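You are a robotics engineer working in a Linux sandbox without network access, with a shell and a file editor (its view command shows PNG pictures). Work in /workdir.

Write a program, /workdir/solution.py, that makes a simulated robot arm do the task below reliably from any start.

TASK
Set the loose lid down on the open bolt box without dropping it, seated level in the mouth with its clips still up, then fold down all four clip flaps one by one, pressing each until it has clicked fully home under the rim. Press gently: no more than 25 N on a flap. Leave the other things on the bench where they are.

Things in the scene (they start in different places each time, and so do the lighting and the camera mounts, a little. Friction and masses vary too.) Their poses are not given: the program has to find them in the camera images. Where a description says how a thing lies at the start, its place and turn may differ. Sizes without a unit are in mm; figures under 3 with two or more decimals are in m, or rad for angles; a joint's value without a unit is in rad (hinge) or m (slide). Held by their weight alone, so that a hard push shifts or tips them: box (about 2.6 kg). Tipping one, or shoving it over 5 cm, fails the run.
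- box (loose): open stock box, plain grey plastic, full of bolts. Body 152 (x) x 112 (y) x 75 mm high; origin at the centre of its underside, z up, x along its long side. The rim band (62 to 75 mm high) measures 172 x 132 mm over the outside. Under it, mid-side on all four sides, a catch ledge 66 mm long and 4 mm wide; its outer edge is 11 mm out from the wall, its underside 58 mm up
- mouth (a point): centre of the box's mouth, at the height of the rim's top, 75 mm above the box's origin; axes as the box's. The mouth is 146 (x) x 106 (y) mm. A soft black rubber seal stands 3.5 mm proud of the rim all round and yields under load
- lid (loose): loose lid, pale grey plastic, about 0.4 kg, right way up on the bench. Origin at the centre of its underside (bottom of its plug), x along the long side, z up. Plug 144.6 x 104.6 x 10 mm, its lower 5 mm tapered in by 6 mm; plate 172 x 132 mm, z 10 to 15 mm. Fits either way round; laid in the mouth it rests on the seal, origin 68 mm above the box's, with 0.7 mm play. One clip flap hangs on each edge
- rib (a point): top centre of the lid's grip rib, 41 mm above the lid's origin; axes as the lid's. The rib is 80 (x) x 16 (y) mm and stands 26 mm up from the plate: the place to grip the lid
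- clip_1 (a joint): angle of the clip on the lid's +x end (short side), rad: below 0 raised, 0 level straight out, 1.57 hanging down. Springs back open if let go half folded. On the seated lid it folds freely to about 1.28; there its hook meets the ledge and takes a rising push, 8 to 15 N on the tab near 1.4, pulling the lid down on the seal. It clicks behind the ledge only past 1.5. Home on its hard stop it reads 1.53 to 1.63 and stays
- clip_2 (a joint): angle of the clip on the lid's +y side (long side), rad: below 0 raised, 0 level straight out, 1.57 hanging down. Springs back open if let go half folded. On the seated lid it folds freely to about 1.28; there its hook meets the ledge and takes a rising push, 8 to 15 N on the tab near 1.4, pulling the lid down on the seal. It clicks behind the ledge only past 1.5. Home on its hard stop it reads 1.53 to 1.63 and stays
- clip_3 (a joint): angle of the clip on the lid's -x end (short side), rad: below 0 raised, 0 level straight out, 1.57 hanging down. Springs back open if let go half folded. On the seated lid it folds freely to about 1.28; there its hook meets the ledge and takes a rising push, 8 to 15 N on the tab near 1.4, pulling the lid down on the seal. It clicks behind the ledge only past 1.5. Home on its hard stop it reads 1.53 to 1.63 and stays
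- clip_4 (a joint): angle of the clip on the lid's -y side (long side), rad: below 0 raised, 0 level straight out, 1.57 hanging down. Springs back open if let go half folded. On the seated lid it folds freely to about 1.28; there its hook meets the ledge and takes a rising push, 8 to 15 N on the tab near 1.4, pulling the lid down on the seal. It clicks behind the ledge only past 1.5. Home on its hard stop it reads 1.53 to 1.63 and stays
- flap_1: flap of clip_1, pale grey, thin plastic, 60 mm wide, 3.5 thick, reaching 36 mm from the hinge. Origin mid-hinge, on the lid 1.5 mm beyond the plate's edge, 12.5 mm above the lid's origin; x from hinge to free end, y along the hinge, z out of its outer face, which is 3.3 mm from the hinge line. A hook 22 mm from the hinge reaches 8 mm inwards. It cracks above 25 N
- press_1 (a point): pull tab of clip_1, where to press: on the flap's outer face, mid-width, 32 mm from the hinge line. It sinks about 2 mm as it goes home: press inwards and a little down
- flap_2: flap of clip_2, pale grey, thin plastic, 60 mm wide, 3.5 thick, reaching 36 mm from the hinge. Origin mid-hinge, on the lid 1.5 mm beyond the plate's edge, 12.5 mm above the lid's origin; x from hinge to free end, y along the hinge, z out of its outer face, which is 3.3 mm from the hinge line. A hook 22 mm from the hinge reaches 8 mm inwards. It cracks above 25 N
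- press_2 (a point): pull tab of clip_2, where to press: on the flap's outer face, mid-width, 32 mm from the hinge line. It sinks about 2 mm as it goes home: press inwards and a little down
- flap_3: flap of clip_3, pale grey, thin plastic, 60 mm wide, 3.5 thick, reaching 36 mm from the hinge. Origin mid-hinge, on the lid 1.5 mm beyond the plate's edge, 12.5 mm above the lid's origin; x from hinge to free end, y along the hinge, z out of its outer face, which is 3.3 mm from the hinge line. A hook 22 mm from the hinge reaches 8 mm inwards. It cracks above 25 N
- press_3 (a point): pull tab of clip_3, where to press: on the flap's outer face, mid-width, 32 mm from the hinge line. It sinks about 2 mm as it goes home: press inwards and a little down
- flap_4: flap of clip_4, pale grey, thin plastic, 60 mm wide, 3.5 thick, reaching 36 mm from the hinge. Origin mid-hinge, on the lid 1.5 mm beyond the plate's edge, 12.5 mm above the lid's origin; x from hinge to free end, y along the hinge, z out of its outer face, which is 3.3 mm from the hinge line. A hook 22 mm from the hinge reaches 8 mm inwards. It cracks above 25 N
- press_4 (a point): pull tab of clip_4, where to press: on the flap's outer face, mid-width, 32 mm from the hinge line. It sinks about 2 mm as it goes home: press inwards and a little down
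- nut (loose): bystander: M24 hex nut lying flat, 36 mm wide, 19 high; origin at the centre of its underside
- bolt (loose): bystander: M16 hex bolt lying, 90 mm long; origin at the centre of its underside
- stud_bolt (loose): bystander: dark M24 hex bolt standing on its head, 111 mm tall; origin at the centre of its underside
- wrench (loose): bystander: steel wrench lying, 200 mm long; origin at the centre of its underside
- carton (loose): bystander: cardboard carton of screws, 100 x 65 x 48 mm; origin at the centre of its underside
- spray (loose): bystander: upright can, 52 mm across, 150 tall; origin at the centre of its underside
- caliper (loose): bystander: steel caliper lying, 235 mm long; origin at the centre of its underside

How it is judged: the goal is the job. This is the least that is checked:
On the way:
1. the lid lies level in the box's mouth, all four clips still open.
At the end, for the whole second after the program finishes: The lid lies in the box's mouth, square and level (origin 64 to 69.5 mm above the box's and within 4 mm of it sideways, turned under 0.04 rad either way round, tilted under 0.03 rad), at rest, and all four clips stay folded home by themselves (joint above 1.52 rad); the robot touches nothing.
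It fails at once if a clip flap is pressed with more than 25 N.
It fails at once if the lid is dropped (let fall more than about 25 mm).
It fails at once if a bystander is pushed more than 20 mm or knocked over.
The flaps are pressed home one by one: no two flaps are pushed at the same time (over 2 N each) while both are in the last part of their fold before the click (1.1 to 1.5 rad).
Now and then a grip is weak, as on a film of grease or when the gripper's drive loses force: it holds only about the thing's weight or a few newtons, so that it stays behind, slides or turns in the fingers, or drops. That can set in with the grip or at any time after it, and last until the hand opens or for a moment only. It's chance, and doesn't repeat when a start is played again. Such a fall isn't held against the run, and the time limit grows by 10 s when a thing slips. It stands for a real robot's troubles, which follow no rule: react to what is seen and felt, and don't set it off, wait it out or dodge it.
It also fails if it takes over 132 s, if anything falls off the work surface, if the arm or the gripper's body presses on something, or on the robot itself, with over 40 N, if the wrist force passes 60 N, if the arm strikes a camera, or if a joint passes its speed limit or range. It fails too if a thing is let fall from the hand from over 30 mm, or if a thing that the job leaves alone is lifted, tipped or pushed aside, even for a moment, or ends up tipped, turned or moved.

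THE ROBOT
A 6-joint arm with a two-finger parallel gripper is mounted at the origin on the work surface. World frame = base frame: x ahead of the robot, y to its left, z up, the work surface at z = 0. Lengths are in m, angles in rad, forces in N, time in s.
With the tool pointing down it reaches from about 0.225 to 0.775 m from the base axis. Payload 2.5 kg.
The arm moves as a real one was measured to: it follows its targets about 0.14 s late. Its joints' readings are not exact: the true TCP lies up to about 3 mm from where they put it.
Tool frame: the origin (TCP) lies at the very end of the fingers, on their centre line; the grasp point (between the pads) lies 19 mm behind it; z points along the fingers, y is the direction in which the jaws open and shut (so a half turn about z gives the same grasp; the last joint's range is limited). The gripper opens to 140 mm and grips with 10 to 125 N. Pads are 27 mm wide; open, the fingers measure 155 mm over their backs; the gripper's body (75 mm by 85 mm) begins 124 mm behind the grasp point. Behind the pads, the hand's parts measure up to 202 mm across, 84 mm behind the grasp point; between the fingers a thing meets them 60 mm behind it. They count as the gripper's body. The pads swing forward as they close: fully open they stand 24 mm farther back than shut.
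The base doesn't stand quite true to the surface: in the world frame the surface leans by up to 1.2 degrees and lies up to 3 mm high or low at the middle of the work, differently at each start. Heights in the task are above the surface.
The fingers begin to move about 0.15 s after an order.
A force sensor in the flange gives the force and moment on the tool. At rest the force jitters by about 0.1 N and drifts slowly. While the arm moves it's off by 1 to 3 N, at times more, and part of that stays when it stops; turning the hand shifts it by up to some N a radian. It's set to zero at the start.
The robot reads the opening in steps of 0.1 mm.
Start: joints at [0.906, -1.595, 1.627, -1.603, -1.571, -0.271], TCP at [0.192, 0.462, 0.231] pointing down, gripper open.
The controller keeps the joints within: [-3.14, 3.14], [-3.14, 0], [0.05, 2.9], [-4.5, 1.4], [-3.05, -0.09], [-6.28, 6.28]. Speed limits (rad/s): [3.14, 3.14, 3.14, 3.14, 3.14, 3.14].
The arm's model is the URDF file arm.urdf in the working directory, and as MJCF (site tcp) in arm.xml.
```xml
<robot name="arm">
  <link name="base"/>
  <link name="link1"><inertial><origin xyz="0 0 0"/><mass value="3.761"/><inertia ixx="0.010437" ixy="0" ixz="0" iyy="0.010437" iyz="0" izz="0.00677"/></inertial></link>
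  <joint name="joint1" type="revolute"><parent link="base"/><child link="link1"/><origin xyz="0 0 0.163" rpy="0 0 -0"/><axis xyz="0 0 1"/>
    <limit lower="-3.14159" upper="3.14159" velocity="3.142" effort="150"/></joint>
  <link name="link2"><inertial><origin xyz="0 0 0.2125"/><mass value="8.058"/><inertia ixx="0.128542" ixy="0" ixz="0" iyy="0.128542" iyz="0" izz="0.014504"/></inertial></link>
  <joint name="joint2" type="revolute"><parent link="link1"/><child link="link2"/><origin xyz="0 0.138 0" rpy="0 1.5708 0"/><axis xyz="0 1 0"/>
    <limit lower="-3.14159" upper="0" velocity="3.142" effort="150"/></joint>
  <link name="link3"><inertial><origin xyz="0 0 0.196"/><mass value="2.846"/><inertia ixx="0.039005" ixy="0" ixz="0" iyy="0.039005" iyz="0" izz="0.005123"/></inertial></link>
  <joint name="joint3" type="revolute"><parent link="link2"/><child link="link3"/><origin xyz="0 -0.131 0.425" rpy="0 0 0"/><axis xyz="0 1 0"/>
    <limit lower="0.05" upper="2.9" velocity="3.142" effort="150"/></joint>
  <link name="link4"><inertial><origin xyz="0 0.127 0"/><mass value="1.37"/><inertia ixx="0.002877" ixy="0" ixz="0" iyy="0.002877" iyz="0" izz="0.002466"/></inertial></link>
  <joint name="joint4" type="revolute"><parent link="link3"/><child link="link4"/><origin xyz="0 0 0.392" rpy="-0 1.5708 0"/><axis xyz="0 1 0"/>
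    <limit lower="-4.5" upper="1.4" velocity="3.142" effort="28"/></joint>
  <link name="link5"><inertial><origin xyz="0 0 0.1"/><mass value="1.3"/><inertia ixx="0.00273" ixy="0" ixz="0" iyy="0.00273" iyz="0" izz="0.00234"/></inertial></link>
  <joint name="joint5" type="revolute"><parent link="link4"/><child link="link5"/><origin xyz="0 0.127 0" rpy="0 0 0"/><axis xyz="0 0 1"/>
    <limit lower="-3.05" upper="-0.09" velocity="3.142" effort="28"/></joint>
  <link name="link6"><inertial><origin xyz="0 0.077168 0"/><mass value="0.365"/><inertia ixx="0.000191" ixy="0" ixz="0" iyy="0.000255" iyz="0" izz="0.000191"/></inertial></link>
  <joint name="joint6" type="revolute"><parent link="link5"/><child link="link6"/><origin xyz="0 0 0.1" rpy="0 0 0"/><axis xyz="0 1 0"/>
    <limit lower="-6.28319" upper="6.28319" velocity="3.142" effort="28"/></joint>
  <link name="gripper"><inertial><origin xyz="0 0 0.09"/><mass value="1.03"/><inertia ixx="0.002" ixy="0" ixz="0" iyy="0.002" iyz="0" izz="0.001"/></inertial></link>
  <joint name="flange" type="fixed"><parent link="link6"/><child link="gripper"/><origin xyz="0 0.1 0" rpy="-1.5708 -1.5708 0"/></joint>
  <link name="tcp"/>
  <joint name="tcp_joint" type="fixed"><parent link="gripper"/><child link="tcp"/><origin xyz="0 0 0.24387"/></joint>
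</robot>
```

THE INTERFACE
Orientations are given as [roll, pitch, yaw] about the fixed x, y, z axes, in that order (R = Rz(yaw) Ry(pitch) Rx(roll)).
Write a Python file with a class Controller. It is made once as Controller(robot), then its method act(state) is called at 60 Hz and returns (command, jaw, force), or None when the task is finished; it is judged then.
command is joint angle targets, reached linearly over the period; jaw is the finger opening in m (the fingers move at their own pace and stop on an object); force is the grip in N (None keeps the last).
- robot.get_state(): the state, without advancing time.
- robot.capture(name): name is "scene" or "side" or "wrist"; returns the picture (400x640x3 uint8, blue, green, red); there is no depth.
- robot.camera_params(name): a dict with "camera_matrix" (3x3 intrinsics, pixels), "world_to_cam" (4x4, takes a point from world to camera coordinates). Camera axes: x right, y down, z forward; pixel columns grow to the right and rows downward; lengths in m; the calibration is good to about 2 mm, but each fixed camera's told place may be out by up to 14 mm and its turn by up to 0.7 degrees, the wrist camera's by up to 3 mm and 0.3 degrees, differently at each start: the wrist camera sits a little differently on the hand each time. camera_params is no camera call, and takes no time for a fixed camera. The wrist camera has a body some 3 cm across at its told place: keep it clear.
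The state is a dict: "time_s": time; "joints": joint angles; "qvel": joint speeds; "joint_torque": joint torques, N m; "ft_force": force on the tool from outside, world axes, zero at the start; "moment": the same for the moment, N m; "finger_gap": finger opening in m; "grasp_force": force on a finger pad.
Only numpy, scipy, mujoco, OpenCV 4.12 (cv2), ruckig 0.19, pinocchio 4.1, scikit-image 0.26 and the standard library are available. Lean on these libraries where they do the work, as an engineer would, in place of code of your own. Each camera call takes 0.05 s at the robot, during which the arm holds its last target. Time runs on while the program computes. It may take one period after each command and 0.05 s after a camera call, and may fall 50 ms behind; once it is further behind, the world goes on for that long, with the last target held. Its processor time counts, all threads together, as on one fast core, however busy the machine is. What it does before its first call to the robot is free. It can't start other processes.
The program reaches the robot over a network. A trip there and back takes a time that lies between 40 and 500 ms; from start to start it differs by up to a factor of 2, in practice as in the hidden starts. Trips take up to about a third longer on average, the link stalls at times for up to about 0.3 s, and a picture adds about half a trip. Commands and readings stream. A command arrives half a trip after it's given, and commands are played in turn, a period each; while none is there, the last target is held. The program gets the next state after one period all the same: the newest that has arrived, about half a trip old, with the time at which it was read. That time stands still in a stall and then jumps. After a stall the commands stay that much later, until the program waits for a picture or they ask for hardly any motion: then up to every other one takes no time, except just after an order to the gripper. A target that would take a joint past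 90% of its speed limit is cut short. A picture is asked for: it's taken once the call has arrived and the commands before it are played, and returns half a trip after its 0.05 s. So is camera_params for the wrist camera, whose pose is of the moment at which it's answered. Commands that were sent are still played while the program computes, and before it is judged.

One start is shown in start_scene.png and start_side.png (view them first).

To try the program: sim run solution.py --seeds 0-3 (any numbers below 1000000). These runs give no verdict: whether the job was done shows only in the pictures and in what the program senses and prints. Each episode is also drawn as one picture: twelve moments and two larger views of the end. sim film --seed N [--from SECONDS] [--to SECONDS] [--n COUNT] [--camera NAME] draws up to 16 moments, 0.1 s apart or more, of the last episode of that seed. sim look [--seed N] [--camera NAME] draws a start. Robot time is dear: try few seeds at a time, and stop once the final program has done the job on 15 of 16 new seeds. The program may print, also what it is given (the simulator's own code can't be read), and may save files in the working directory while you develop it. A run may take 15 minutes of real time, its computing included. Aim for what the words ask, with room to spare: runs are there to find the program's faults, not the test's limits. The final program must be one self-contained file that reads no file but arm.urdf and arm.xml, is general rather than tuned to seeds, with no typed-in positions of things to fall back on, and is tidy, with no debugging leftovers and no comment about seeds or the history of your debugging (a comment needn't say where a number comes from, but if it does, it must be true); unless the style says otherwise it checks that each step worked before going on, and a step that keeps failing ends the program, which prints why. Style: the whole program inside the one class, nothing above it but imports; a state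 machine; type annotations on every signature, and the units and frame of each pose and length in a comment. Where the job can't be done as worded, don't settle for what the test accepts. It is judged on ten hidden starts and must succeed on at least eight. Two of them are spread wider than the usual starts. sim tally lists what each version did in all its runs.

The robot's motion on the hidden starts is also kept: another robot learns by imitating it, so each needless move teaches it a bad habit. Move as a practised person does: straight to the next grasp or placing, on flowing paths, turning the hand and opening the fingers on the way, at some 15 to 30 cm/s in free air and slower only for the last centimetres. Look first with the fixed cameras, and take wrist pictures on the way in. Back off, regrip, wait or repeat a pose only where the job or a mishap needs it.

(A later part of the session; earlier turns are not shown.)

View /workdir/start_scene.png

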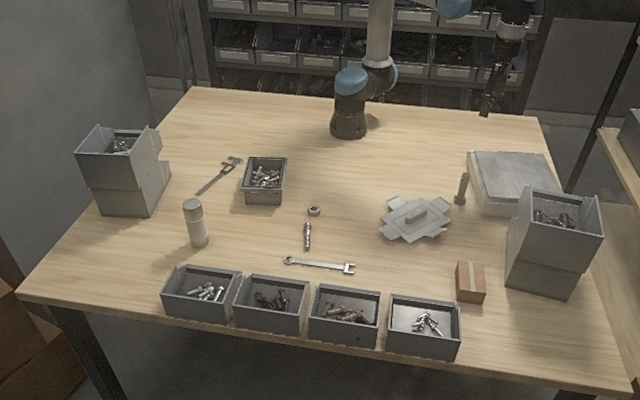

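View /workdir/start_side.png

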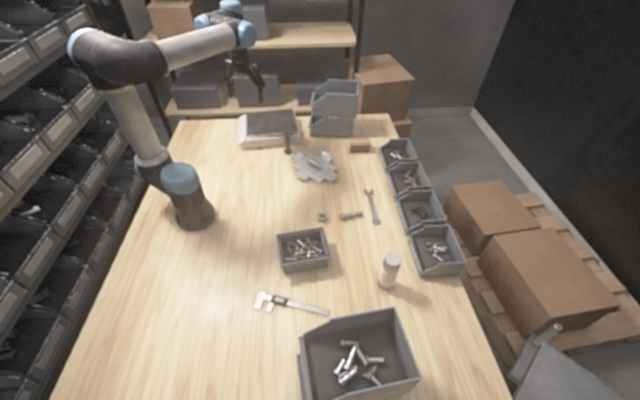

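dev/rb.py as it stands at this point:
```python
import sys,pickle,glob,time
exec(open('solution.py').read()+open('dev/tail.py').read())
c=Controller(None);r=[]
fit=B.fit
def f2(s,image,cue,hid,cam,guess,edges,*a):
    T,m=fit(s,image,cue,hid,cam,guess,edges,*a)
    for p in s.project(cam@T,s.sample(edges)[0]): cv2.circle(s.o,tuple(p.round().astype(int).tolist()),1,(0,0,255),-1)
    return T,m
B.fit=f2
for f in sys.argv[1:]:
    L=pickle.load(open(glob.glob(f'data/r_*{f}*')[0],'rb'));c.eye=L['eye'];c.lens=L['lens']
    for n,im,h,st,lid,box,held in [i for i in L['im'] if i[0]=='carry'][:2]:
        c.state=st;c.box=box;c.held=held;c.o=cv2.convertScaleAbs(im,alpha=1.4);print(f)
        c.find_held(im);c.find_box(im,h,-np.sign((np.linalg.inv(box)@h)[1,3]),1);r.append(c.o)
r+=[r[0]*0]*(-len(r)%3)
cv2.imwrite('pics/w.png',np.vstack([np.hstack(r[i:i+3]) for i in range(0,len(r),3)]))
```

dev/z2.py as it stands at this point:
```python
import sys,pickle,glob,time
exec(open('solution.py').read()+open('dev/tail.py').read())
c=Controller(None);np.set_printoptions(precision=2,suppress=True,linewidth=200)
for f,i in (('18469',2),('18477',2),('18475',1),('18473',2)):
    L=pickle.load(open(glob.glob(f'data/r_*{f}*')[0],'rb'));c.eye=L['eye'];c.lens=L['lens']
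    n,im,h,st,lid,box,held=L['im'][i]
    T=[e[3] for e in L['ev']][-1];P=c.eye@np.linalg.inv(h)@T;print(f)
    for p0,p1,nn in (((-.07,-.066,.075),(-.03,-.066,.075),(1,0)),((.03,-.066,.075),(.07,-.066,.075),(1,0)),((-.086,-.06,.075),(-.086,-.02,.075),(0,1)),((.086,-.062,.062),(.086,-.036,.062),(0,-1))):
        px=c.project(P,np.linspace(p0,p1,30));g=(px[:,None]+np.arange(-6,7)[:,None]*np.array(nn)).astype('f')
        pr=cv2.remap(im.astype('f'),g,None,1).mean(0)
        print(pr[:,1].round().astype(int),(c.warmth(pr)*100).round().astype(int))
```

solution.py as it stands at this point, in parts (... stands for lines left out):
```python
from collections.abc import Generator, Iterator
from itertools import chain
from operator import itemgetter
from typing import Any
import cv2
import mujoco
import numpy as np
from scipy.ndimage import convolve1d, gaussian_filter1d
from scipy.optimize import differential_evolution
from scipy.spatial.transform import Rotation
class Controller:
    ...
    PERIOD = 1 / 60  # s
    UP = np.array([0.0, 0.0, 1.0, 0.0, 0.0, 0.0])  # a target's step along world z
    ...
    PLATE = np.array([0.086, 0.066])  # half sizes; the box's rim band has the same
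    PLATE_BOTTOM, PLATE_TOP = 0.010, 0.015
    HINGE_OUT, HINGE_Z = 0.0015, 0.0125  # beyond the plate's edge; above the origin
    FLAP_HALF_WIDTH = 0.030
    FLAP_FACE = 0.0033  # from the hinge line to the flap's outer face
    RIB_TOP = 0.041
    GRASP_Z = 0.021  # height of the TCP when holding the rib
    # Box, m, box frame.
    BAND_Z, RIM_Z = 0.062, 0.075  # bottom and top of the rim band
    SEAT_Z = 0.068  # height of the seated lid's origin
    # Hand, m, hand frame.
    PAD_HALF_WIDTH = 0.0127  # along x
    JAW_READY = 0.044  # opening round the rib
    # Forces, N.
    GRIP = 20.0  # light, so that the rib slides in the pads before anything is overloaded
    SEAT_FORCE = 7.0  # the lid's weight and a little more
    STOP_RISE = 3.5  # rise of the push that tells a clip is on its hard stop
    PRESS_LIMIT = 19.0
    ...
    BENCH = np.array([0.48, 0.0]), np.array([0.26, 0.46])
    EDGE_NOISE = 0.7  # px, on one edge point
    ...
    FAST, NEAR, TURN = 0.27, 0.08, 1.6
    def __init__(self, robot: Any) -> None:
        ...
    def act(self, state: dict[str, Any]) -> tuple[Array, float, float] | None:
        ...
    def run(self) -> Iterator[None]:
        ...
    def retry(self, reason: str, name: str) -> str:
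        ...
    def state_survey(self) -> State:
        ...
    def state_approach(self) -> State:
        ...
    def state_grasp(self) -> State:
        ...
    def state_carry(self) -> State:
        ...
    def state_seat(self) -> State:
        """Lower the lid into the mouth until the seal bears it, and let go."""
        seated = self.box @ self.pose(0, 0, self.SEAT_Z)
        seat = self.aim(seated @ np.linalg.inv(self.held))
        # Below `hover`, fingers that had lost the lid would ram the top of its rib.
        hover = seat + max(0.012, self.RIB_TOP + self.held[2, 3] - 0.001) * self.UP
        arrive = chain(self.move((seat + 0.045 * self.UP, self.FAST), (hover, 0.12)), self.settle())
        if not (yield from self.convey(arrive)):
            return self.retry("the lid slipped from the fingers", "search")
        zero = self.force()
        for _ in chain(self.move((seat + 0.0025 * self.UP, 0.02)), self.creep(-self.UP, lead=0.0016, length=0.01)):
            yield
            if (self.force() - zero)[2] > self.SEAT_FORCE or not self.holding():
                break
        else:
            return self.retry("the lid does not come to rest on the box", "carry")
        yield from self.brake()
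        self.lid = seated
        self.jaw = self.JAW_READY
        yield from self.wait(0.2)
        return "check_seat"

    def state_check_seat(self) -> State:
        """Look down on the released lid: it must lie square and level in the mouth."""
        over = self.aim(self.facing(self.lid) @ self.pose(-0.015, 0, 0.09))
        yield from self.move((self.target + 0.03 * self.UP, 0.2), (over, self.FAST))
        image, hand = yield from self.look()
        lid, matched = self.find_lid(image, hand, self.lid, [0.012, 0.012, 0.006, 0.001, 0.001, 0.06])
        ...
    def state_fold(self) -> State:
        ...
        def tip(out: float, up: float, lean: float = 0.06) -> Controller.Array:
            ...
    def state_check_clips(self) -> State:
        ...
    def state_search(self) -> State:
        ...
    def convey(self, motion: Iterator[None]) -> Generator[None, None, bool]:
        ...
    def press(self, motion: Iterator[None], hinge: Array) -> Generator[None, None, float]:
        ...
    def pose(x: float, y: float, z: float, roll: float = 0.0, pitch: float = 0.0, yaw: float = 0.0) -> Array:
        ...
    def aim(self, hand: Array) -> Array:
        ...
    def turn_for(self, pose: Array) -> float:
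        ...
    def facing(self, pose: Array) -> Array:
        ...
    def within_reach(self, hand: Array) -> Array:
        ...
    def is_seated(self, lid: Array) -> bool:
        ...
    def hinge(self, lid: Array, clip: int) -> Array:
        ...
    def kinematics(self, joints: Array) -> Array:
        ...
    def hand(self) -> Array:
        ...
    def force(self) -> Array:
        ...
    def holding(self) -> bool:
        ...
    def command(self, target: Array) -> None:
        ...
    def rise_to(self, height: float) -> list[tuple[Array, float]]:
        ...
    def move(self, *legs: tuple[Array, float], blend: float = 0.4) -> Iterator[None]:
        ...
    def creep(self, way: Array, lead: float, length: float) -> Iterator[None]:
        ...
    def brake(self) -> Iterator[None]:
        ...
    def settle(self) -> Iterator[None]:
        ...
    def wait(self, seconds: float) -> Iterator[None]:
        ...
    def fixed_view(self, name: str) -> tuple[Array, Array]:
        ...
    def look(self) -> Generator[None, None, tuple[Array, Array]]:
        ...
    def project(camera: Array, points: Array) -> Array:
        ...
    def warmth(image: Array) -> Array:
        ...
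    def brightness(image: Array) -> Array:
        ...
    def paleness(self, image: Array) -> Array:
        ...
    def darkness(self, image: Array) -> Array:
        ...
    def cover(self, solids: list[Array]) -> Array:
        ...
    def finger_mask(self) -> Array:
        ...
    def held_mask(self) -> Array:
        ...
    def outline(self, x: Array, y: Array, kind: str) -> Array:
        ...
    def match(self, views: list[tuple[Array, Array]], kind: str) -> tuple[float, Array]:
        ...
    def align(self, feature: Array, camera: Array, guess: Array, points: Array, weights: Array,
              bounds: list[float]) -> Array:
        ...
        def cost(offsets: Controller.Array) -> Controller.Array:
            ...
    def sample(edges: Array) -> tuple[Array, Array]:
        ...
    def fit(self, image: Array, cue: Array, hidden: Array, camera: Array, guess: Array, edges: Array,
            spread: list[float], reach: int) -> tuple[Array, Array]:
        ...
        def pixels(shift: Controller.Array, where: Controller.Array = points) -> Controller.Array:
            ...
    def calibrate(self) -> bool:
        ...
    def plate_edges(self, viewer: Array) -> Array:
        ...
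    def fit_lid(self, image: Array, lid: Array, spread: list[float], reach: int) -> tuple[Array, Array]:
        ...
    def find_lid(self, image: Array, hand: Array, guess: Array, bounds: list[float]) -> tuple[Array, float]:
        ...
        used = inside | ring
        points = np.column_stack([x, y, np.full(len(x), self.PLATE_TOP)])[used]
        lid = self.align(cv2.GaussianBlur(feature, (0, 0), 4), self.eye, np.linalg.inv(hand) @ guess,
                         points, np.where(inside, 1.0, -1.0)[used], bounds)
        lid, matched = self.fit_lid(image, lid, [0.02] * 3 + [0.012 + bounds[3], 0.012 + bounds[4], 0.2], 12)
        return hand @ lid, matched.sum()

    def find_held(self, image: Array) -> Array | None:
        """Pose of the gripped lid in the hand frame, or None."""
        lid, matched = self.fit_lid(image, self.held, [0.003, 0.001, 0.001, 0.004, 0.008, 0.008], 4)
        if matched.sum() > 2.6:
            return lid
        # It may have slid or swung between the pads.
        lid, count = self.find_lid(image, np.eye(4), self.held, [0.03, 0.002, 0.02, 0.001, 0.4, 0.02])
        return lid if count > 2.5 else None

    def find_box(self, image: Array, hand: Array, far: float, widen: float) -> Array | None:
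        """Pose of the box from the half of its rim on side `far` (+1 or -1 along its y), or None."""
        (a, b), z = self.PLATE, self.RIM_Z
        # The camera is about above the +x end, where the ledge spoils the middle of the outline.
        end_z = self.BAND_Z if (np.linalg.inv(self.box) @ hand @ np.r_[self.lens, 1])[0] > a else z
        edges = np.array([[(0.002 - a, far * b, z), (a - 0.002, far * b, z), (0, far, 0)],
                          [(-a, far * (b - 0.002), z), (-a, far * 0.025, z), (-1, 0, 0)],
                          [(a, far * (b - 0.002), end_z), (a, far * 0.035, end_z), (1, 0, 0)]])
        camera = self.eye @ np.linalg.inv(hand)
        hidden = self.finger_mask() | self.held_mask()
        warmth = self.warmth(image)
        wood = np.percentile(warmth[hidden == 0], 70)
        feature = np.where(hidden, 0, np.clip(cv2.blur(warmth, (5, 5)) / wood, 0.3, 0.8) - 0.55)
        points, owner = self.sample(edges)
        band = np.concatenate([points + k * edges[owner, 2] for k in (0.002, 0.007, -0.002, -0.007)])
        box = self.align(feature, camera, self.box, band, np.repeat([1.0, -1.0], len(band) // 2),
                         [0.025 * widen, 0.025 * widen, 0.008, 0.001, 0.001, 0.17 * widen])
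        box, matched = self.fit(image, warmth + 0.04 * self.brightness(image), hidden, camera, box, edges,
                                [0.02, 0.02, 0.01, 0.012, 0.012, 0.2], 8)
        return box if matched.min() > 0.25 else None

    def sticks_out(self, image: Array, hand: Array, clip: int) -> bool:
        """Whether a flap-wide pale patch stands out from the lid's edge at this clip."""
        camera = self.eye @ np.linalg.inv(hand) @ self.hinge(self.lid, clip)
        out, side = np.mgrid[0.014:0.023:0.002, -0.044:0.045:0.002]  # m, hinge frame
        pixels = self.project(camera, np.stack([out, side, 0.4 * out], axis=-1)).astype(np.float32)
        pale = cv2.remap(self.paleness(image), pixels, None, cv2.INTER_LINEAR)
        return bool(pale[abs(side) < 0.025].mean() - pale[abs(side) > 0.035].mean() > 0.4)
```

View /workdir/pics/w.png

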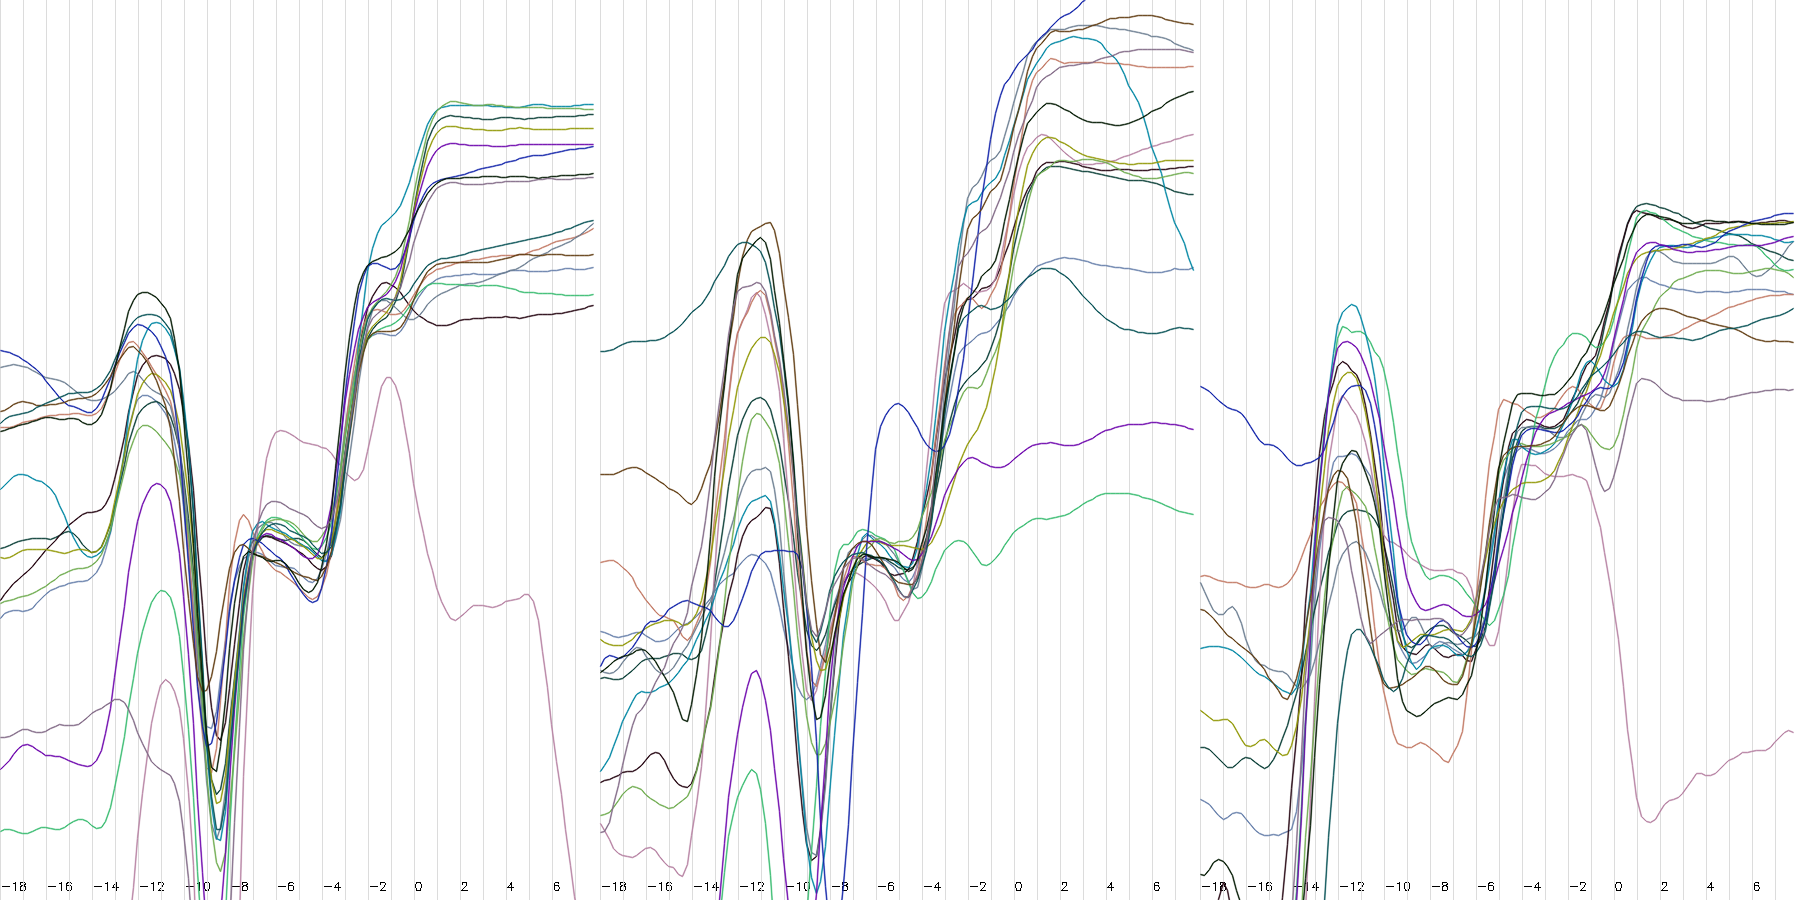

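```bash
cd /workdir; cat > dev/edit5.py <<'E'
s=open('solution.py').read()
def rep(a,b):
    global s
    assert s.count(a)==1,a
    s=s.replace(a,b)
a=s.index("    def find_held");b=s.index("    def sticks_out")
s=s[:a]+'''    def find_held(self, image: Array) -> Array | None:
        """Pose of the gripped lid in the hand frame, or None. It may have slid or swung between the pads."""
        firm = self.pose(0, 0, -self.GRASP_Z)
        lid, matched = self.fit_lid(image, firm, [0.003, 0.001, 0.001, 0.004, 0.008, 0.008], 4)
        if matched.sum() > 3.4:
            return lid
        fits = [(lid, matched.sum() + 0.2)]
        for slide in (0.006, 0.012, 0.018):  # m
            lid, matched = self.fit_lid(image, self.pose(0, 0, -slide) @ firm, [0.005, 0.001, 0.003, 0.004, 0.03, 0.008], 6)
            fits.append((lid, matched.sum()))
        fits.append(self.find_lid(image, np.eye(4), firm, [0.03, 0.001, 0.02, 0.001, 0.4, 0.01]))
        centred = [(lid, count) for lid, count in fits if abs(lid[1, 3]) < 0.002 and count > 2.6]
        return max(centred, key=itemgetter(1))[0] if centred else None

    def find_box(self, image: Array, hand: Array, far: float, widen: float) -> Array | None:
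        """Pose of the box, seen beside the held lid with its `far` side (+1 or -1 along its y) clear, or None."""
        camera = self.eye @ np.linalg.inv(hand)
        hidden = self.finger_mask() | self.held_mask()

        def sides(half: Controller.Array, far_z: float, near_z: float) -> Controller.Array:
            """Edges of a rectangle (m, box frame): the far side, the -x end and the +x end."""
            (a, b), (x, y) = half, half - 0.003
            return np.array([[(-x, far * b, far_z), (x, far * b, far_z), (0, far, 0)],
                             [(-a, far * y, far_z), (-a, -far * 0.02, far_z), (-1, 0, 0)],
                             [(a, far * y, near_z), (a, -far * 0.02, near_z), (1, 0, 0)]])

        # Roughly, by the rim's outline against the wood.
        warmth = self.warmth(image)
        wood = np.percentile(warmth[hidden == 0], 70)
        feature = np.where(hidden, 0, np.clip(cv2.blur(warmth, (5, 5)) / wood, 0.3, 0.8) - 0.55)
        rim = sides(self.PLATE, self.RIM_Z, self.RIM_Z)
        points, owner = self.sample(rim)
        band = np.concatenate([points + k * rim[owner, 2] for k in (0.002, 0.007, -0.002, -0.007)])
        box = self.align(feature, camera, self.box, band, np.repeat([1.0, -1.0], len(band) // 2),
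                         [0.025 * widen, 0.025 * widen, 0.008, 0.001, 0.001, 0.17 * widen])
        # Exactly, by the seal's inner edge, which no background can spoil. The camera
        # sees the foot of the seal on two sides and its top at the +x end.
        box, matched = self.fit(image, -self.brightness(image), hidden, camera, box,
                                sides(self.SEAL, self.RIM_Z, self.SEAL_Z), [0.02, 0.02, 0.01, 0.012, 0.012, 0.2], 9)
        return box if np.all(matched > [0.35, 0.1, 0.25]) else None

'''+s[b:]
rep("    BAND_Z, RIM_Z = 0.062, 0.075  # bottom and top of the rim band\n","    RIM_Z, SEAL_Z = 0.075, 0.0785  # their tops\n    SEAL = np.array([0.0755, 0.0555])  # half sizes of the seal's inner edge\n")
open('solution.py','w').write(s)
E
python dev/edit5.py
cat > dev/score.py <<'E'
import sys,pickle,glob,time
exec(open('solution.py').read()+open('dev/tail.py').read())
c=Controller(None);np.set_printoptions(precision=1,suppress=True,linewidth=170);E=[]
for f in sorted(glob.glob('data/r_*')):
    if len(sys.argv)>1 and f<'data/r_'+sys.argv[1]: continue
    L=pickle.load(open(f,'rb'));c.eye=L['eye'];c.lens=L['lens'];I=L['im']
    for i,(n,im,h,st,lid,box,held) in enumerate(I):
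        nx=[j for j in I[i:] if j[0] in('check_seat','inspect')]
        if n!='carry' or not nx: continue
        c.state=nx[0][3];T,_=B.find_lid(c,nx[0][1],nx[0][2],nx[0][4],[.012,.012,.006,.001,.001,.06])
        c.state=st;c.box=box;c.held=B.find_held(c,im);hm=c.m.sum()
        if c.held is None: print(f,'no held');continue
        far=-np.sign((np.linalg.inv(box)@h)[1,3]);b=B.find_box(c,im,h,far,1)
        if b is None: print(f,'no box',c.m*10);continue
        e=c.vec(np.linalg.inv(b@c.pose(0,0,.068))@T)*1e3;e[1]*=far;E.append(e)
        print(f[7:12],int(far),e,(c.m*100).round(),'held',c.vec(c.held)[[0,1,2,4]]*1e3)
print(np.median(E,0),np.std(E,0))
E
python dev/score.py
cat > dev/s.py <<'E'
import sys,pickle,glob
exec(open('solution.py').read());c=Controller(None);np.set_printoptions(precision=3,suppress=True)
L=pickle.load(open(glob.glob(f'data/r_*{sys.argv[1]}*')[0],'rb'))
for st,tg,j in L['tr'][::int(sys.argv[4])]:
    if float(sys.argv[2])<st['time_s']<float(sys.argv[3]): print(round(st['time_s'],2),tg[:3],j,c.kinematics(st['joints'])[:3,3],st['ft_force'].round(1),round(st['finger_gap'],4),round(st['grasp_force'],1))
E
python dev/s.py 18776 19 22 6;  python dev/s.py 18473 9.4 14 10
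```

```text
17838 1 [-1.6 -0.  -2.6  9.1 -5.1 -0. ] [100.  21. 100.] held [ -0.1   0.5 -21.2   1. ]
17841 -1 [-1.1 -0.1 -2.5 -8.7  1.5  4.1] [100.  67. 100.] held [  0.2   0.4 -21.4  -0.2]
18282 -1 [-0.3 -0.9 -2.6 -1.4 10.  -4.5] [100.  67.  96.] held [  2.6   0.4 -20.4  -2.3]
18283 -1 [-0.3 -0.4 -1.4 -4.5 -3.2 -0.2] [100.  58. 100.] held [ -0.8  -0.5 -20.2  -2.1]
18297 1 [ -1.4  -1.8  -0.1   0.4 -12.9   1.6] [100.  29.  92.] held [  0.2   0.4 -21.2  -3.2]
18297 -1 [ 0.3  0.5 -1.8 -1.9 -0.1 -1.2] [100.  62. 100.] held [  0.4   0.  -22.2   2.1]
18469 1 [-0.4 -0.9 -3.2  2.5 11.4 -5.6] [100.  50.  75.] held [  0.7  -0.6 -20.5   0.9]
18469 -1 [ -0.7   4.   -4.5   5.5  19.5 -10.8] [100.  62. 100.] held [  0.9  -1.  -21.   -1.4]
18473 1 [-2.6  0.5 -2.3  0.2 -3.   1.8] [100.  38.  88.] held [ -1.    0.  -21.3   2.1]
18473 -1 [-1.9  1.2 -3.6  1.5  3.  -4.8] [100.  75.  96.] held [ -1.5  -2.4 -23.2   5.7]
18475 -1 [-0.5  0.4 -2.7  0.6  6.6 -6.6] [100. 100.  96.] held [  2.5   0.4 -20.4   1.9]
18477 1 [-0.1 -1.1 -1.6  2.5  1.4  4.5] [50. 33. 67.] held [  1.3  -0.3 -20.   -1.3]
18477 -1 [-0.9  3.7 -4.4  6.2  4.  -7.7] [100.  58.  96.] held [  1.7  -0.7 -19.9  -2.8]
18750 1 [ -0.7  -1.   -0.6   0.2 -13.5 -15.8] [100.  46.  96.] held [  0.    0.3 -19.6  -6.5]
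18762 -1 [ 0.4 -1.  -1.3  1.2  2.5  1.4] [100.  96.  54.] held [  2.9  -0.1 -21.    3.9]
18764 1 [-1.5 -0.3 -0.6  3.6 -2.  -4.5] [100.  46.  83.] held [  1.5  -0.2 -20.   -1.4]
18764 1 [-1.5  1.3 -1.1  3.  -0.2  0. ] [100.  46.  96.] held [  0.9  -0.2 -21.1   5. ]
18764 1 [-1.3  1.  -1.2  1.7  1.5  3.7] [100.  42. 100.] held [  1.   -0.1 -21.1   4.9]
18764 1 [-2.   0.7 -1.4  2.7  0.3  0.5] [100.  50.  96.] held [  1.1   0.1 -21.2   4.6]
18776 -1 [-2.4 12.  -0.7 -1.5  7.7 -1.6] [100.  96.  58.] held [  1.1   0.1 -20.4  -1.4]
 lid [ 0.  0. -0.  0. -0. -0.] vs guess [ 0.  0. -0.  0. -0. -0.] 4.4
18776 1 [ 4.6 -8.   9.   3.   7.6  3.3] [100.  42.  38.] held [  0.3   0.7 -33.2   0.3]
18807 -1 [-1.9  0.5 -3.3  3.1  1.  -2. ] [100.  71. 100.] held [  1.6  -0.4 -20.8   1.8]
18816 -1 [-1.6 -0.5 -0.8 -3.4 -0.9  5. ] [ 92. 100.  96.] held [ -2.8  -0.6 -20.6  -1.2]
[-1.1 -0.  -1.6  1.5  1.4 -0.2] [1.4 3.3 2.5 3.7 7.1 5.1]
19.07 [0.668 0.232 0.089] 0.0 [0.668 0.232 0.096] [ 2.3 -3.1  0.3] 0.044 0.0
19.18 [0.668 0.232 0.089] 0.0 [0.668 0.232 0.091] [ 2.  -3.7 -0.6] 0.044 0.0
19.3 [0.668 0.232 0.089] 0.0 [0.668 0.232 0.089] [ 2.4 -3.5  0.5] 0.044 0.0
19.38 [0.668 0.232 0.089] 0.0 [0.668 0.232 0.089] [ 2.6 -3.7  0.2] 0.038 0.0
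19.48 [0.668 0.232 0.089] 0.0 [0.668 0.232 0.089] [ 1.5 -3.1  2.4] 0.0149 24.8
19.59 [0.668 0.232 0.089] 0.0 [0.668 0.232 0.089] [ 2.2 -3.7  1.6] 0.0149 24.8
19.69 [0.668 0.232 0.091] 0.0 [0.668 0.232 0.089] [ 2.4 -3.9  1.8] 0.0149 24.8
19.77 [0.668 0.232 0.1  ] 0.0 [0.668 0.232 0.089] [ 2.3 -3.8  1.6] 0.0149 24.8
19.9 [0.669 0.236 0.117] 0.0 [0.668 0.232 0.089] [ 2.2 -3.8  1.5] 0.0149 24.8
20.0 [0.671 0.25  0.131] 0.0 [0.668 0.232 0.089] [ 2.3 -4.   1.7] 0.0149 24.8
20.06 [0.674 0.274 0.138] 0.0 [0.668 0.232 0.089] [ 2.4 -3.9  1.5] 0.0149 24.8
20.18 [0.678 0.3   0.144] 0.0 [0.668 0.232 0.09 ] [ 2.8 -3.5 -2.4] 0.0149 24.2
20.28 [0.682 0.324 0.149] 0.0 [0.668 0.232 0.094] [ 3.8 -3.  -3.4] 0.0149 21.6
20.38 [0.684 0.338 0.152] 0.0 [0.668 0.233 0.105] [  1.4 -11.3  -8.3] 0.0147 22.1
20.47 [0.684 0.342 0.153] 0.0 [0.669 0.239 0.118] [ 2.2 -6.9 -3.6] 0.0147 22.1
20.57 [0.684 0.342 0.153] 0.0 [0.672 0.255 0.13 ] [ 0.7 -6.6 -2.9] 0.0147 22.0
20.7 [0.684 0.342 0.153] 0.0 [0.676 0.283 0.139] [ 3.6 -5.3 -5.6] 0.0147 22.0
21.47 [0.684 0.342 0.153] 0.0 [0.684 0.342 0.152] [ 2.3 -4.6 -4.7] 0.0147 22.0
21.57 [0.684 0.338 0.152] 0.0 [0.684 0.342 0.153] [ 2.2 -4.5 -4.8] 0.0147 22.0
21.66 [0.682 0.322 0.149] 0.0 [0.684 0.342 0.153] [ 2.3 -4.5 -4.7] 0.0147 22.0
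21.76 [0.678 0.298 0.145] 0.0 [0.684 0.342 0.153] [ 2.3 -4.4 -4.7] 0.0147 22.0
21.84 [0.674 0.272 0.14 ] 0.0 [0.684 0.342 0.152] [ 2.2 -4.5 -4.9] 0.0147 22.0
21.96 [0.671 0.249 0.134] 0.0 [0.684 0.342 0.152] [ 2.4 -4.4 -4.5] 0.0147 22.0
9.91 [0.656 0.076 0.16 ] 0.0 [0.656 0.076 0.159] [ 3.3 -6.6 -4.7] 0.015 21.7
10.09 [0.657 0.084 0.161] 0.0 [0.656 0.076 0.159] [ 3.1 -6.5 -4.7] 0.015 21.7
10.26 [0.66  0.121 0.165] 0.0 [0.656 0.076 0.159] [ 3.5 -6.7 -4.8] 0.015 21.7
10.43 [0.664 0.165 0.17 ] 0.0 [0.656 0.078 0.16 ] [ 2.7 -7.9 -5.2] 0.015 21.7
10.6 [0.668 0.21  0.175] 0.0 [0.658 0.095 0.162] [ 3.4 -9.3 -5. ] 0.015 21.7
10.75 [0.672 0.254 0.18 ] 0.0 [0.661 0.13  0.166] [ 3.1 -9.5 -5.9] 0.015 21.7
10.93 [0.676 0.299 0.185] 0.0 [0.665 0.176 0.171] [ 3.4 -6.4 -3.1] 0.015 21.7
11.09 [0.679 0.333 0.189] 0.0 [0.669 0.22  0.176] [ 2.3 -6.3 -3.6] 0.015 21.7
11.24 [0.679 0.339 0.19 ] 0.0 [0.673 0.26  0.181] [ 3.1 -7.8 -4.3] 0.015 21.7
11.42 [0.679 0.339 0.19 ] 0.0 [0.677 0.306 0.186] [ 2.9 -4.3 -4.7] 0.015 21.7
12.09 [0.679 0.337 0.189] 0.0 [0.679 0.339 0.189] [ 3.3 -6.7 -4.5] 0.0147 24.6
12.22 [0.673 0.314 0.181] 0.0 [0.679 0.339 0.189] [ 3.4 -6.7 -4.4] 0.0147 24.6
12.39 [0.663 0.273 0.167] 0.0 [0.679 0.339 0.189] [ 3.3 -6.6 -4.4] 0.0147 24.6
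12.59 [0.653 0.231 0.153] 0.0 [0.679 0.338 0.189] [ 4.2 -6.4 -3.9] 0.0147 24.6
12.75 [0.644 0.197 0.137] 0.0 [0.676 0.328 0.185] [ 2.3 -4.4 -3.6] 0.0147 24.6
12.93 [0.642 0.189 0.119] 0.0 [0.668 0.293 0.173] [ 2.8 -5.3 -3.7] 0.0147 24.6
13.09 [0.642 0.189 0.108] 0.0 [0.658 0.252 0.16 ] [ 5.1 -6.3 -4.1] 0.0147 24.6
13.24 [0.642 0.189 0.108] 0.0 [0.649 0.217 0.146] [ 3.6 -7.5 -5.3] 0.0147 24.6
13.43 [0.642 0.189 0.108] 0.0 [0.643 0.193 0.128] [ 2.3 -7.2 -4.8] 0.0147 24.6
13.56 [0.642 0.189 0.108] 0.0 [0.642 0.19  0.115] [ 3.7 -6.4 -5.1] 0.0147 24.6
13.73 [0.642 0.189 0.108] 0.0 [0.642 0.189 0.108] [ 3.9 -6.6 -4.6] 0.0147 24.6
13.93 [0.642 0.189 0.107] 0.0 [0.642 0.189 0.107] [ 3.4 -6.7 -4. ] 0.0147 24.6
```

```bash
cd /workdir; sed -i 's/\[0.0755, 0.0555\]/[0.076, 0.056]/' solution.py; python dev/score.py; python dev/rb.py 18776 18473 >/dev/null; python - <<'E'
import cv2
im=cv2.imread('/workdir/pics/w.png'); cv2.imwrite('/workdir/pics/w.png',cv2.resize(im[50:380,380:900],None,fx=3.5,fy=3.5,interpolation=cv2.INTER_CUBIC))
E
```

View /workdir/pics/w.png

```text
17838 1 [-1.3 -0.7 -0.6  9.3 -5.   0.1] [100.  21. 100.] held [ -0.1   0.5 -21.2   1. ]
17841 -1 [-0.6 -0.7 -0.5 -8.9  1.7  4. ] [100.  67. 100.] held [  0.2   0.4 -21.4  -0.2]
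18282 -1 [ 0.1 -1.7 -0.6 -1.6 10.1 -4.5] [100.  67.  96.] held [  2.6   0.4 -20.4  -2.3]
18283 -1 [ 0.2 -1.   0.6 -4.6 -3.  -0.3] [100.  58. 100.] held [ -0.8  -0.5 -20.2  -2.1]
18297 1 [ -1.   -2.6   1.8   0.5 -12.7   1.7] [100.  29.  92.] held [  0.2   0.4 -21.2  -3.2]
18297 -1 [ 0.8 -0.1  0.2 -2.  -0.  -1.2] [100.  62. 100.] held [  0.4   0.  -22.2   2.1]
18469 1 [ 0.2 -1.5 -1.2  2.6 11.7 -5.3] [100.  50.  75.] held [  0.7  -0.6 -20.5   0.9]
18469 -1 [ -0.1   3.3  -2.3   5.5  19.8 -10.9] [100.  62. 100.] held [  0.9  -1.  -21.   -1.4]
18473 1 [-1.9 -0.2 -0.3  0.3 -2.8  1.9] [100.  38.  88.] held [ -1.    0.  -21.3   2.1]
18473 -1 [-1.2  0.5 -1.4  1.5  3.2 -4.9] [100.  75.  96.] held [ -1.5  -2.4 -23.2   5.7]
18475 -1 [ 0.1 -0.4 -0.6  0.6  6.7 -6.6] [100. 100.  96.] held [  2.5   0.4 -20.4   1.9]
18477 1 [ 0.6 -1.7  0.4  2.6  1.8  4.7] [50. 33. 67.] held [  1.3  -0.3 -20.   -1.3]
18477 -1 [-0.3  2.9 -2.2  6.1  4.2 -7.8] [100.  58.  96.] held [  1.7  -0.7 -19.9  -2.8]
18750 1 [ -0.   -1.8   1.4   0.3 -13.3 -15.7] [100.  46.  96.] held [  0.    0.3 -19.6  -6.5]
18762 -1 [ 1.  -1.8  0.7  1.3  2.7  1.3] [100.  96.  54.] held [  2.9  -0.1 -21.    3.9]
18764 1 [-0.9 -1.   1.4  3.7 -1.8 -4.4] [100.  46.  83.] held [  1.5  -0.2 -20.   -1.4]
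18764 1 [-0.9  0.6  0.9  3.1 -0.1  0.1] [100.  46.  96.] held [  0.9  -0.2 -21.1   5. ]
18764 1 [-0.7  0.2  0.8  1.8  1.6  3.7] [100.  46. 100.] held [  1.   -0.1 -21.1   4.9]
18764 1 [-1.3 -0.1  0.6  2.8  0.4  0.6] [100.  50.  96.] held [  1.1   0.1 -21.2   4.6]
18776 -1 [-1.7 11.3  1.3 -1.4  8.  -1.7] [100.  96.  58.] held [  1.1   0.1 -20.4  -1.4]
 lid [ 0.  0. -0.  0. -0. -0.] vs guess [ 0.  0. -0.  0. -0. -0.] 4.4
18776 1 [-1.  -2.2  0.4  2.5  6.4  2.6] [100.  42.  67.] held [  0.3   0.7 -33.2   0.3]
18807 -1 [-1.4 -0.2 -1.2  3.1  1.1 -2. ] [100.  71. 100.] held [  1.6  -0.4 -20.8   1.8]
18816 -1 [-0.9 -1.2  1.2 -3.4 -0.8  5. ] [ 92. 100.  96.] held [ -2.8  -0.6 -20.6  -1.2]
[-0.7 -0.7  0.4  1.5  1.6 -0.3] [0.8 2.8 1.1 3.7 7.  5.1]
```

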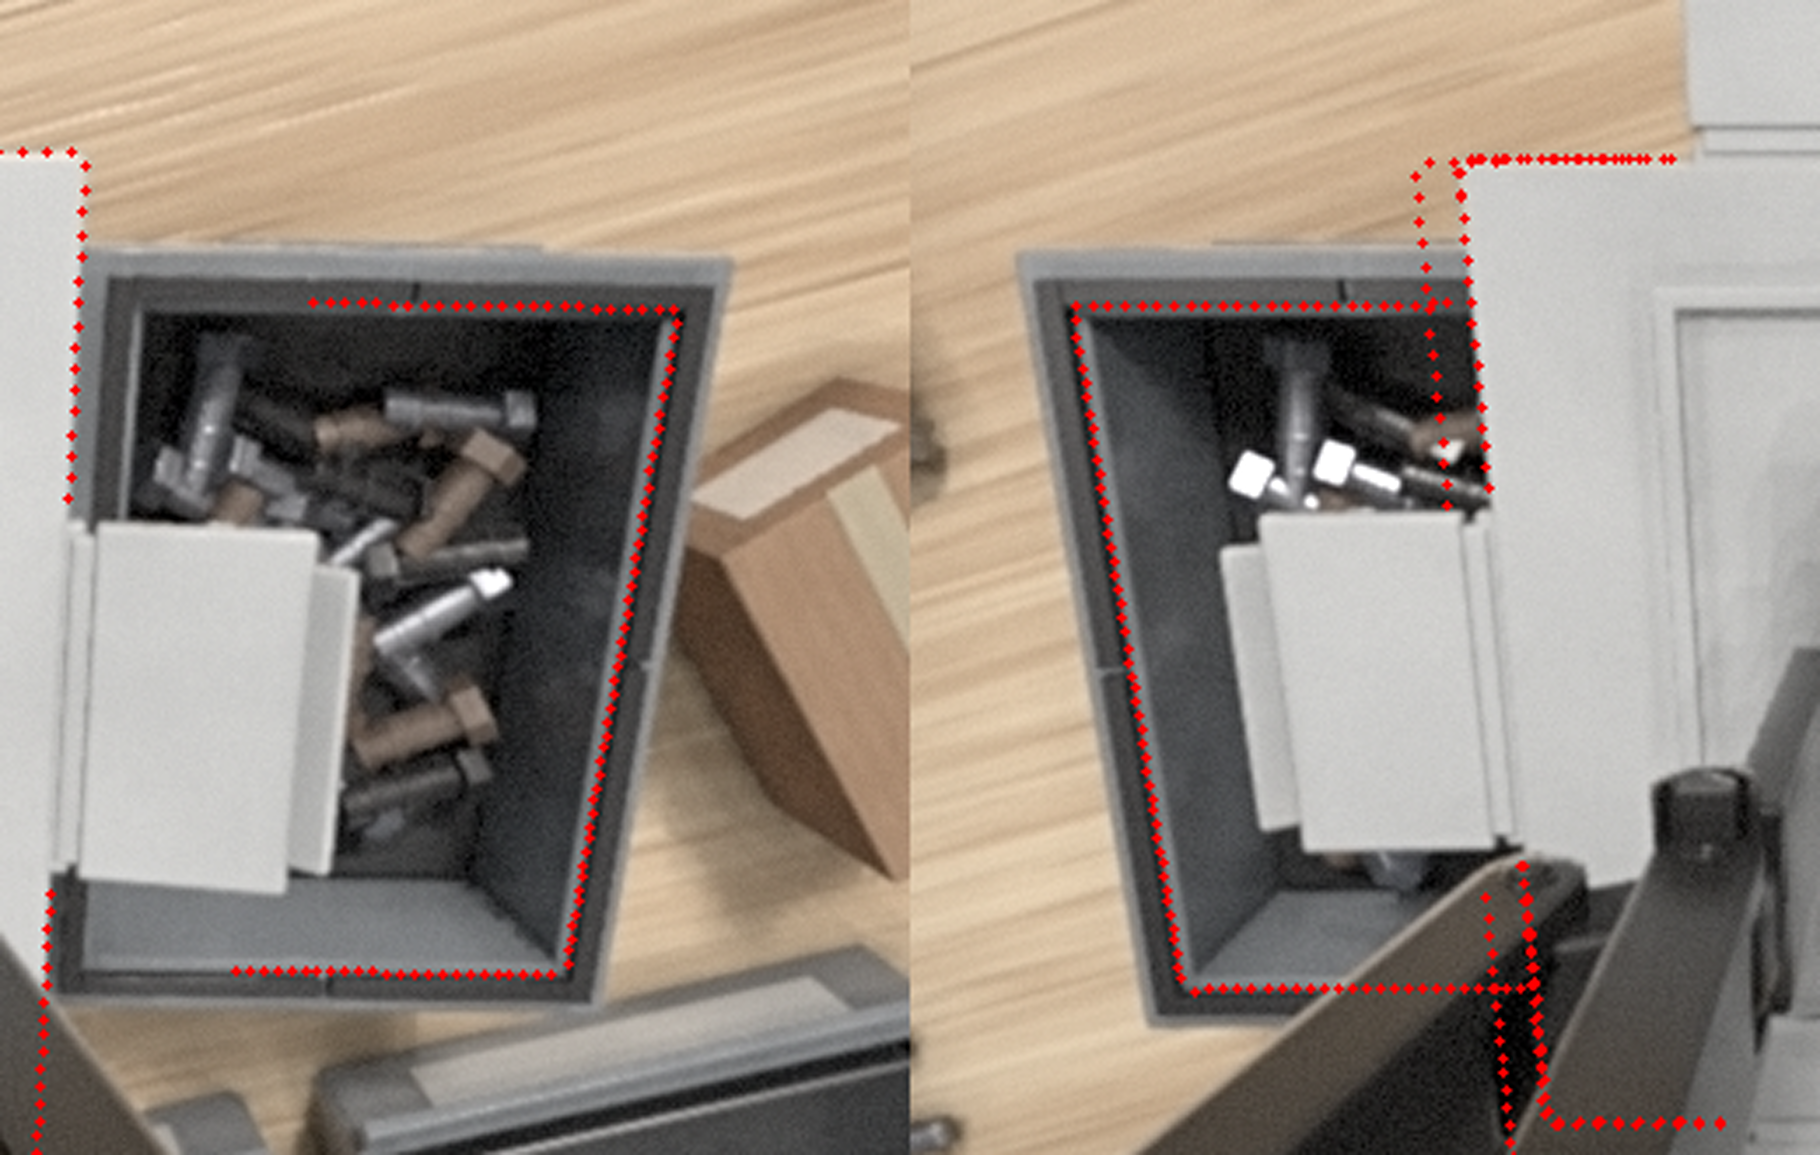

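```bash
cd /workdir; cat > dev/stale.py <<'E'
import sys,pickle,glob,time
exec(open('solution.py').read())
c=Controller(None);np.set_printoptions(precision=1,suppress=True,linewidth=170)
for f in sorted(glob.glob('data/r_*')):
    if len(sys.argv)>1 and f<'data/r_'+sys.argv[1]: continue
    L=pickle.load(open(f,'rb'));tr=L['tr'];t=np.array([x[0]['time_s'] for x in tr]);o=[]
    for n,im,h,st,*_ in L['im']:
        i=min(np.searchsorted(t,st['time_s']),len(t)-1)
        k=[j for j in range(max(0,i-60),min(len(t),i+2)) if np.allclose(tr[j][1],tr[j-3][1],atol=1e-9)]
        tg=tr[k[-1]][1] if k else tr[i][1]
        o.append(f"{n[:7]} {np.linalg.norm(h[:3,3]-tg[:3])*1e3:.1f}mm v{abs(st['qvel']).max()*1e3:.0f}")
    print(f[7:12],' | '.join(o))
E
python dev/stale.py; python dev/s.py 18776 9.3 14.5 8
```

```text
17838 approac 0.1mm v2 | carry 0.4mm v7 | inspect 0.1mm v6 | inspect 0.0mm v3
17841 approac 0.0mm v1 | carry 0.6mm v2 | inspect 0.0mm v4 | inspect 0.0mm v4
18238 approac 0.0mm v2 | carry 0.5mm v15 | carry 0.5mm v2 | carry 0.5mm v5 | carry 0.5mm v5
18282 approac 0.1mm v3 | carry 0.5mm v4 | check_s 0.0mm v2 | check_c 0.1mm v5
18283 approac 0.1mm v1 | carry 0.6mm v1 | check_s 0.0mm v2 | check_c 0.1mm v2
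18297 approac 0.1mm v3 | carry 0.5mm v7 | check_s 0.0mm v1 | search 0.1mm v6 | carry 0.6mm v1 | check_s 0.0mm v2 | check_c 0.0mm v1
18469 approac 0.1mm v3 | carry 0.4mm v22 | carry 0.5mm v2 | check_s 0.1mm v3 | check_c 0.1mm v3
18473 approac 0.1mm v3 | carry 0.7mm v2 | carry 0.7mm v1 | check_s 0.1mm v7 | check_c 0.1mm v2
18475 approac 0.1mm v3 | carry 0.5mm v4 | check_s 0.0mm v2 | check_c 0.1mm v5
18477 approac 0.1mm v2 | carry 0.5mm v2 | carry 0.6mm v1 | check_s 0.0mm v1 | check_c 0.0mm v2
18750 approac 0.0mm v3 | carry 0.6mm v8 | check_s 0.0mm v6 | check_c 0.1mm v5
18762 approac 0.1mm v4 | carry 0.5mm v2 | check_s 0.1mm v5 | check_c 0.0mm v2
18764 approac 0.0mm v2 | carry 0.6mm v1 | check_s 0.0mm v1 | search 0.0mm v3 | carry 0.5mm v1 | check_s 0.0mm v1 | search 0.0mm v1 | carry 0.5mm v1 | check_s 0.0mm v1 | search 0.0mm v6 | carry 0.6mm v1 | check_s 0.0mm v1
18776 approac 0.0mm v2 | carry 0.6mm v2 | check_s 0.1mm v6 | search 0.1mm v6 | carry 0.8mm v3 | check_s 0.0mm v2 | check_c 0.0mm v2
18807 approac 0.1mm v1 | carry 0.3mm v3 | check_s 0.0mm v1 | check_c 0.0mm v1
18816 approac 0.1mm v4 | carry 0.4mm v1 | check_s 0.0mm v2 | check_c 0.0mm v2
9.42 [0.609 0.083 0.16 ] 0.0 [ 0.615 -0.006  0.136] [ 0.8 -5.5 -4.1] 0.015 20.6
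9.57 [0.609 0.083 0.16 ] 0.0 [0.612 0.035 0.147] [ 1.8 -4.  -5.7] 0.015 20.6
10.4 [0.609 0.085 0.159] 0.0 [0.608 0.083 0.159] [ 2.2 -3.9 -4.6] 0.015 20.6
10.51 [0.616 0.101 0.155] 0.0 [0.608 0.083 0.159] [ 2.2 -4.  -4.6] 0.015 20.6
10.68 [0.628 0.132 0.148] 0.0 [0.608 0.083 0.159] [ 2.2 -4.1 -4.6] 0.015 20.6
10.8 [0.642 0.165 0.14 ] 0.0 [0.608 0.083 0.159] [ 2.1 -4.3 -4.4] 0.015 20.6
10.94 [0.655 0.197 0.133] 0.0 [0.609 0.086 0.158] [ 2.2 -4.4 -4.7] 0.015 20.6
11.07 [0.664 0.219 0.122] 0.0 [0.615 0.098 0.156] [ 0.6 -5.9 -5.3] 0.015 20.6
11.22 [0.666 0.224 0.109] 0.0 [0.627 0.128 0.149] [ 2.2 -2.3 -5.8] 0.015 20.6
11.32 [0.666 0.224 0.101] 0.0 [0.636 0.149 0.143] [ 1.1 -5.4 -3.8] 0.015 20.6
11.46 [0.666 0.224 0.101] 0.0 [0.648 0.18  0.136] [ 2.7 -3.2 -5. ] 0.015 20.6
11.6 [0.666 0.224 0.101] 0.0 [0.66  0.209 0.127] [ 3.7 -2.8 -3.1] 0.015 20.6
11.75 [0.666 0.224 0.101] 0.0 [0.665 0.222 0.112] [ 2.1 -2.6 -4.7] 0.015 20.6
11.88 [0.666 0.224 0.101] 0.0 [0.665 0.224 0.103] [ 2.3 -3.6 -4.7] 0.015 20.6
11.99 [0.666 0.224 0.101] 0.0 [0.666 0.224 0.101] [ 2.6 -3.8 -4.7] 0.015 20.6
12.14 [0.666 0.224 0.1  ] 0.0 [0.666 0.224 0.1  ] [ 2.7 -3.7 -4.3] 0.015 20.6
12.24 [0.666 0.224 0.098] 0.0 [0.666 0.224 0.1  ] [ 2.6 -3.7 -4.1] 0.015 20.6
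12.41 [0.666 0.224 0.096] 0.0 [0.666 0.224 0.1  ] [ 2.6 -3.8 -4.1] 0.015 20.6
12.54 [0.666 0.224 0.093] 0.0 [0.666 0.224 0.1  ] [ 2.4 -3.8 -4.2] 0.015 20.6
12.67 [0.666 0.224 0.09 ] 0.0 [0.666 0.224 0.1  ] [ 2.9 -3.7 -4.5] 0.015 20.6
12.81 [0.666 0.224 0.088] 0.0 [0.666 0.224 0.098] [ 3.2 -3.8 -3.9] 0.015 20.6
12.94 [0.666 0.224 0.085] 0.0 [0.666 0.224 0.095] [ 3.  -3.9 -4. ] 0.015 20.6
12.96 [0.666 0.224 0.084] 0.0 [0.666 0.224 0.095] [ 2.9 -4.  -3.1] 0.015 20.6
13.21 [0.666 0.224 0.084] 0.044 [0.666 0.223 0.092] [ -3.6 -14.3  14. ] 0.015 23.9
13.35 [0.666 0.224 0.084] 0.044 [0.667 0.223 0.091] [ -4.5 -13.7  20.4] 0.015 24.4
13.46 [0.666 0.224 0.085] 0.044 [0.667 0.223 0.09 ] [ -8.8 -14.6  32.2] 0.015 26.0
13.57 [0.666 0.224 0.099] 0.044 [0.667 0.223 0.089] [-11.9 -14.1  44.7] 0.015 27.7
13.75 [0.671 0.223 0.126] 0.044 [0.668 0.223 0.089] [-14.5 -14.1  50.6] 0.015 28.5
13.88 [0.678 0.22  0.147] 0.044 [0.667 0.222 0.086] [ -3.  -21.6  21.1] 0.0371 10.9
14.02 [0.68  0.22  0.151] 0.044 [0.666 0.224 0.084] [ 3.6 -5.   1.5] 0.044 0.9
14.15 [0.68  0.22  0.151] 0.044 [0.666 0.224 0.089] [ 2.3 -4.1 -1.9] 0.044 0.0
```

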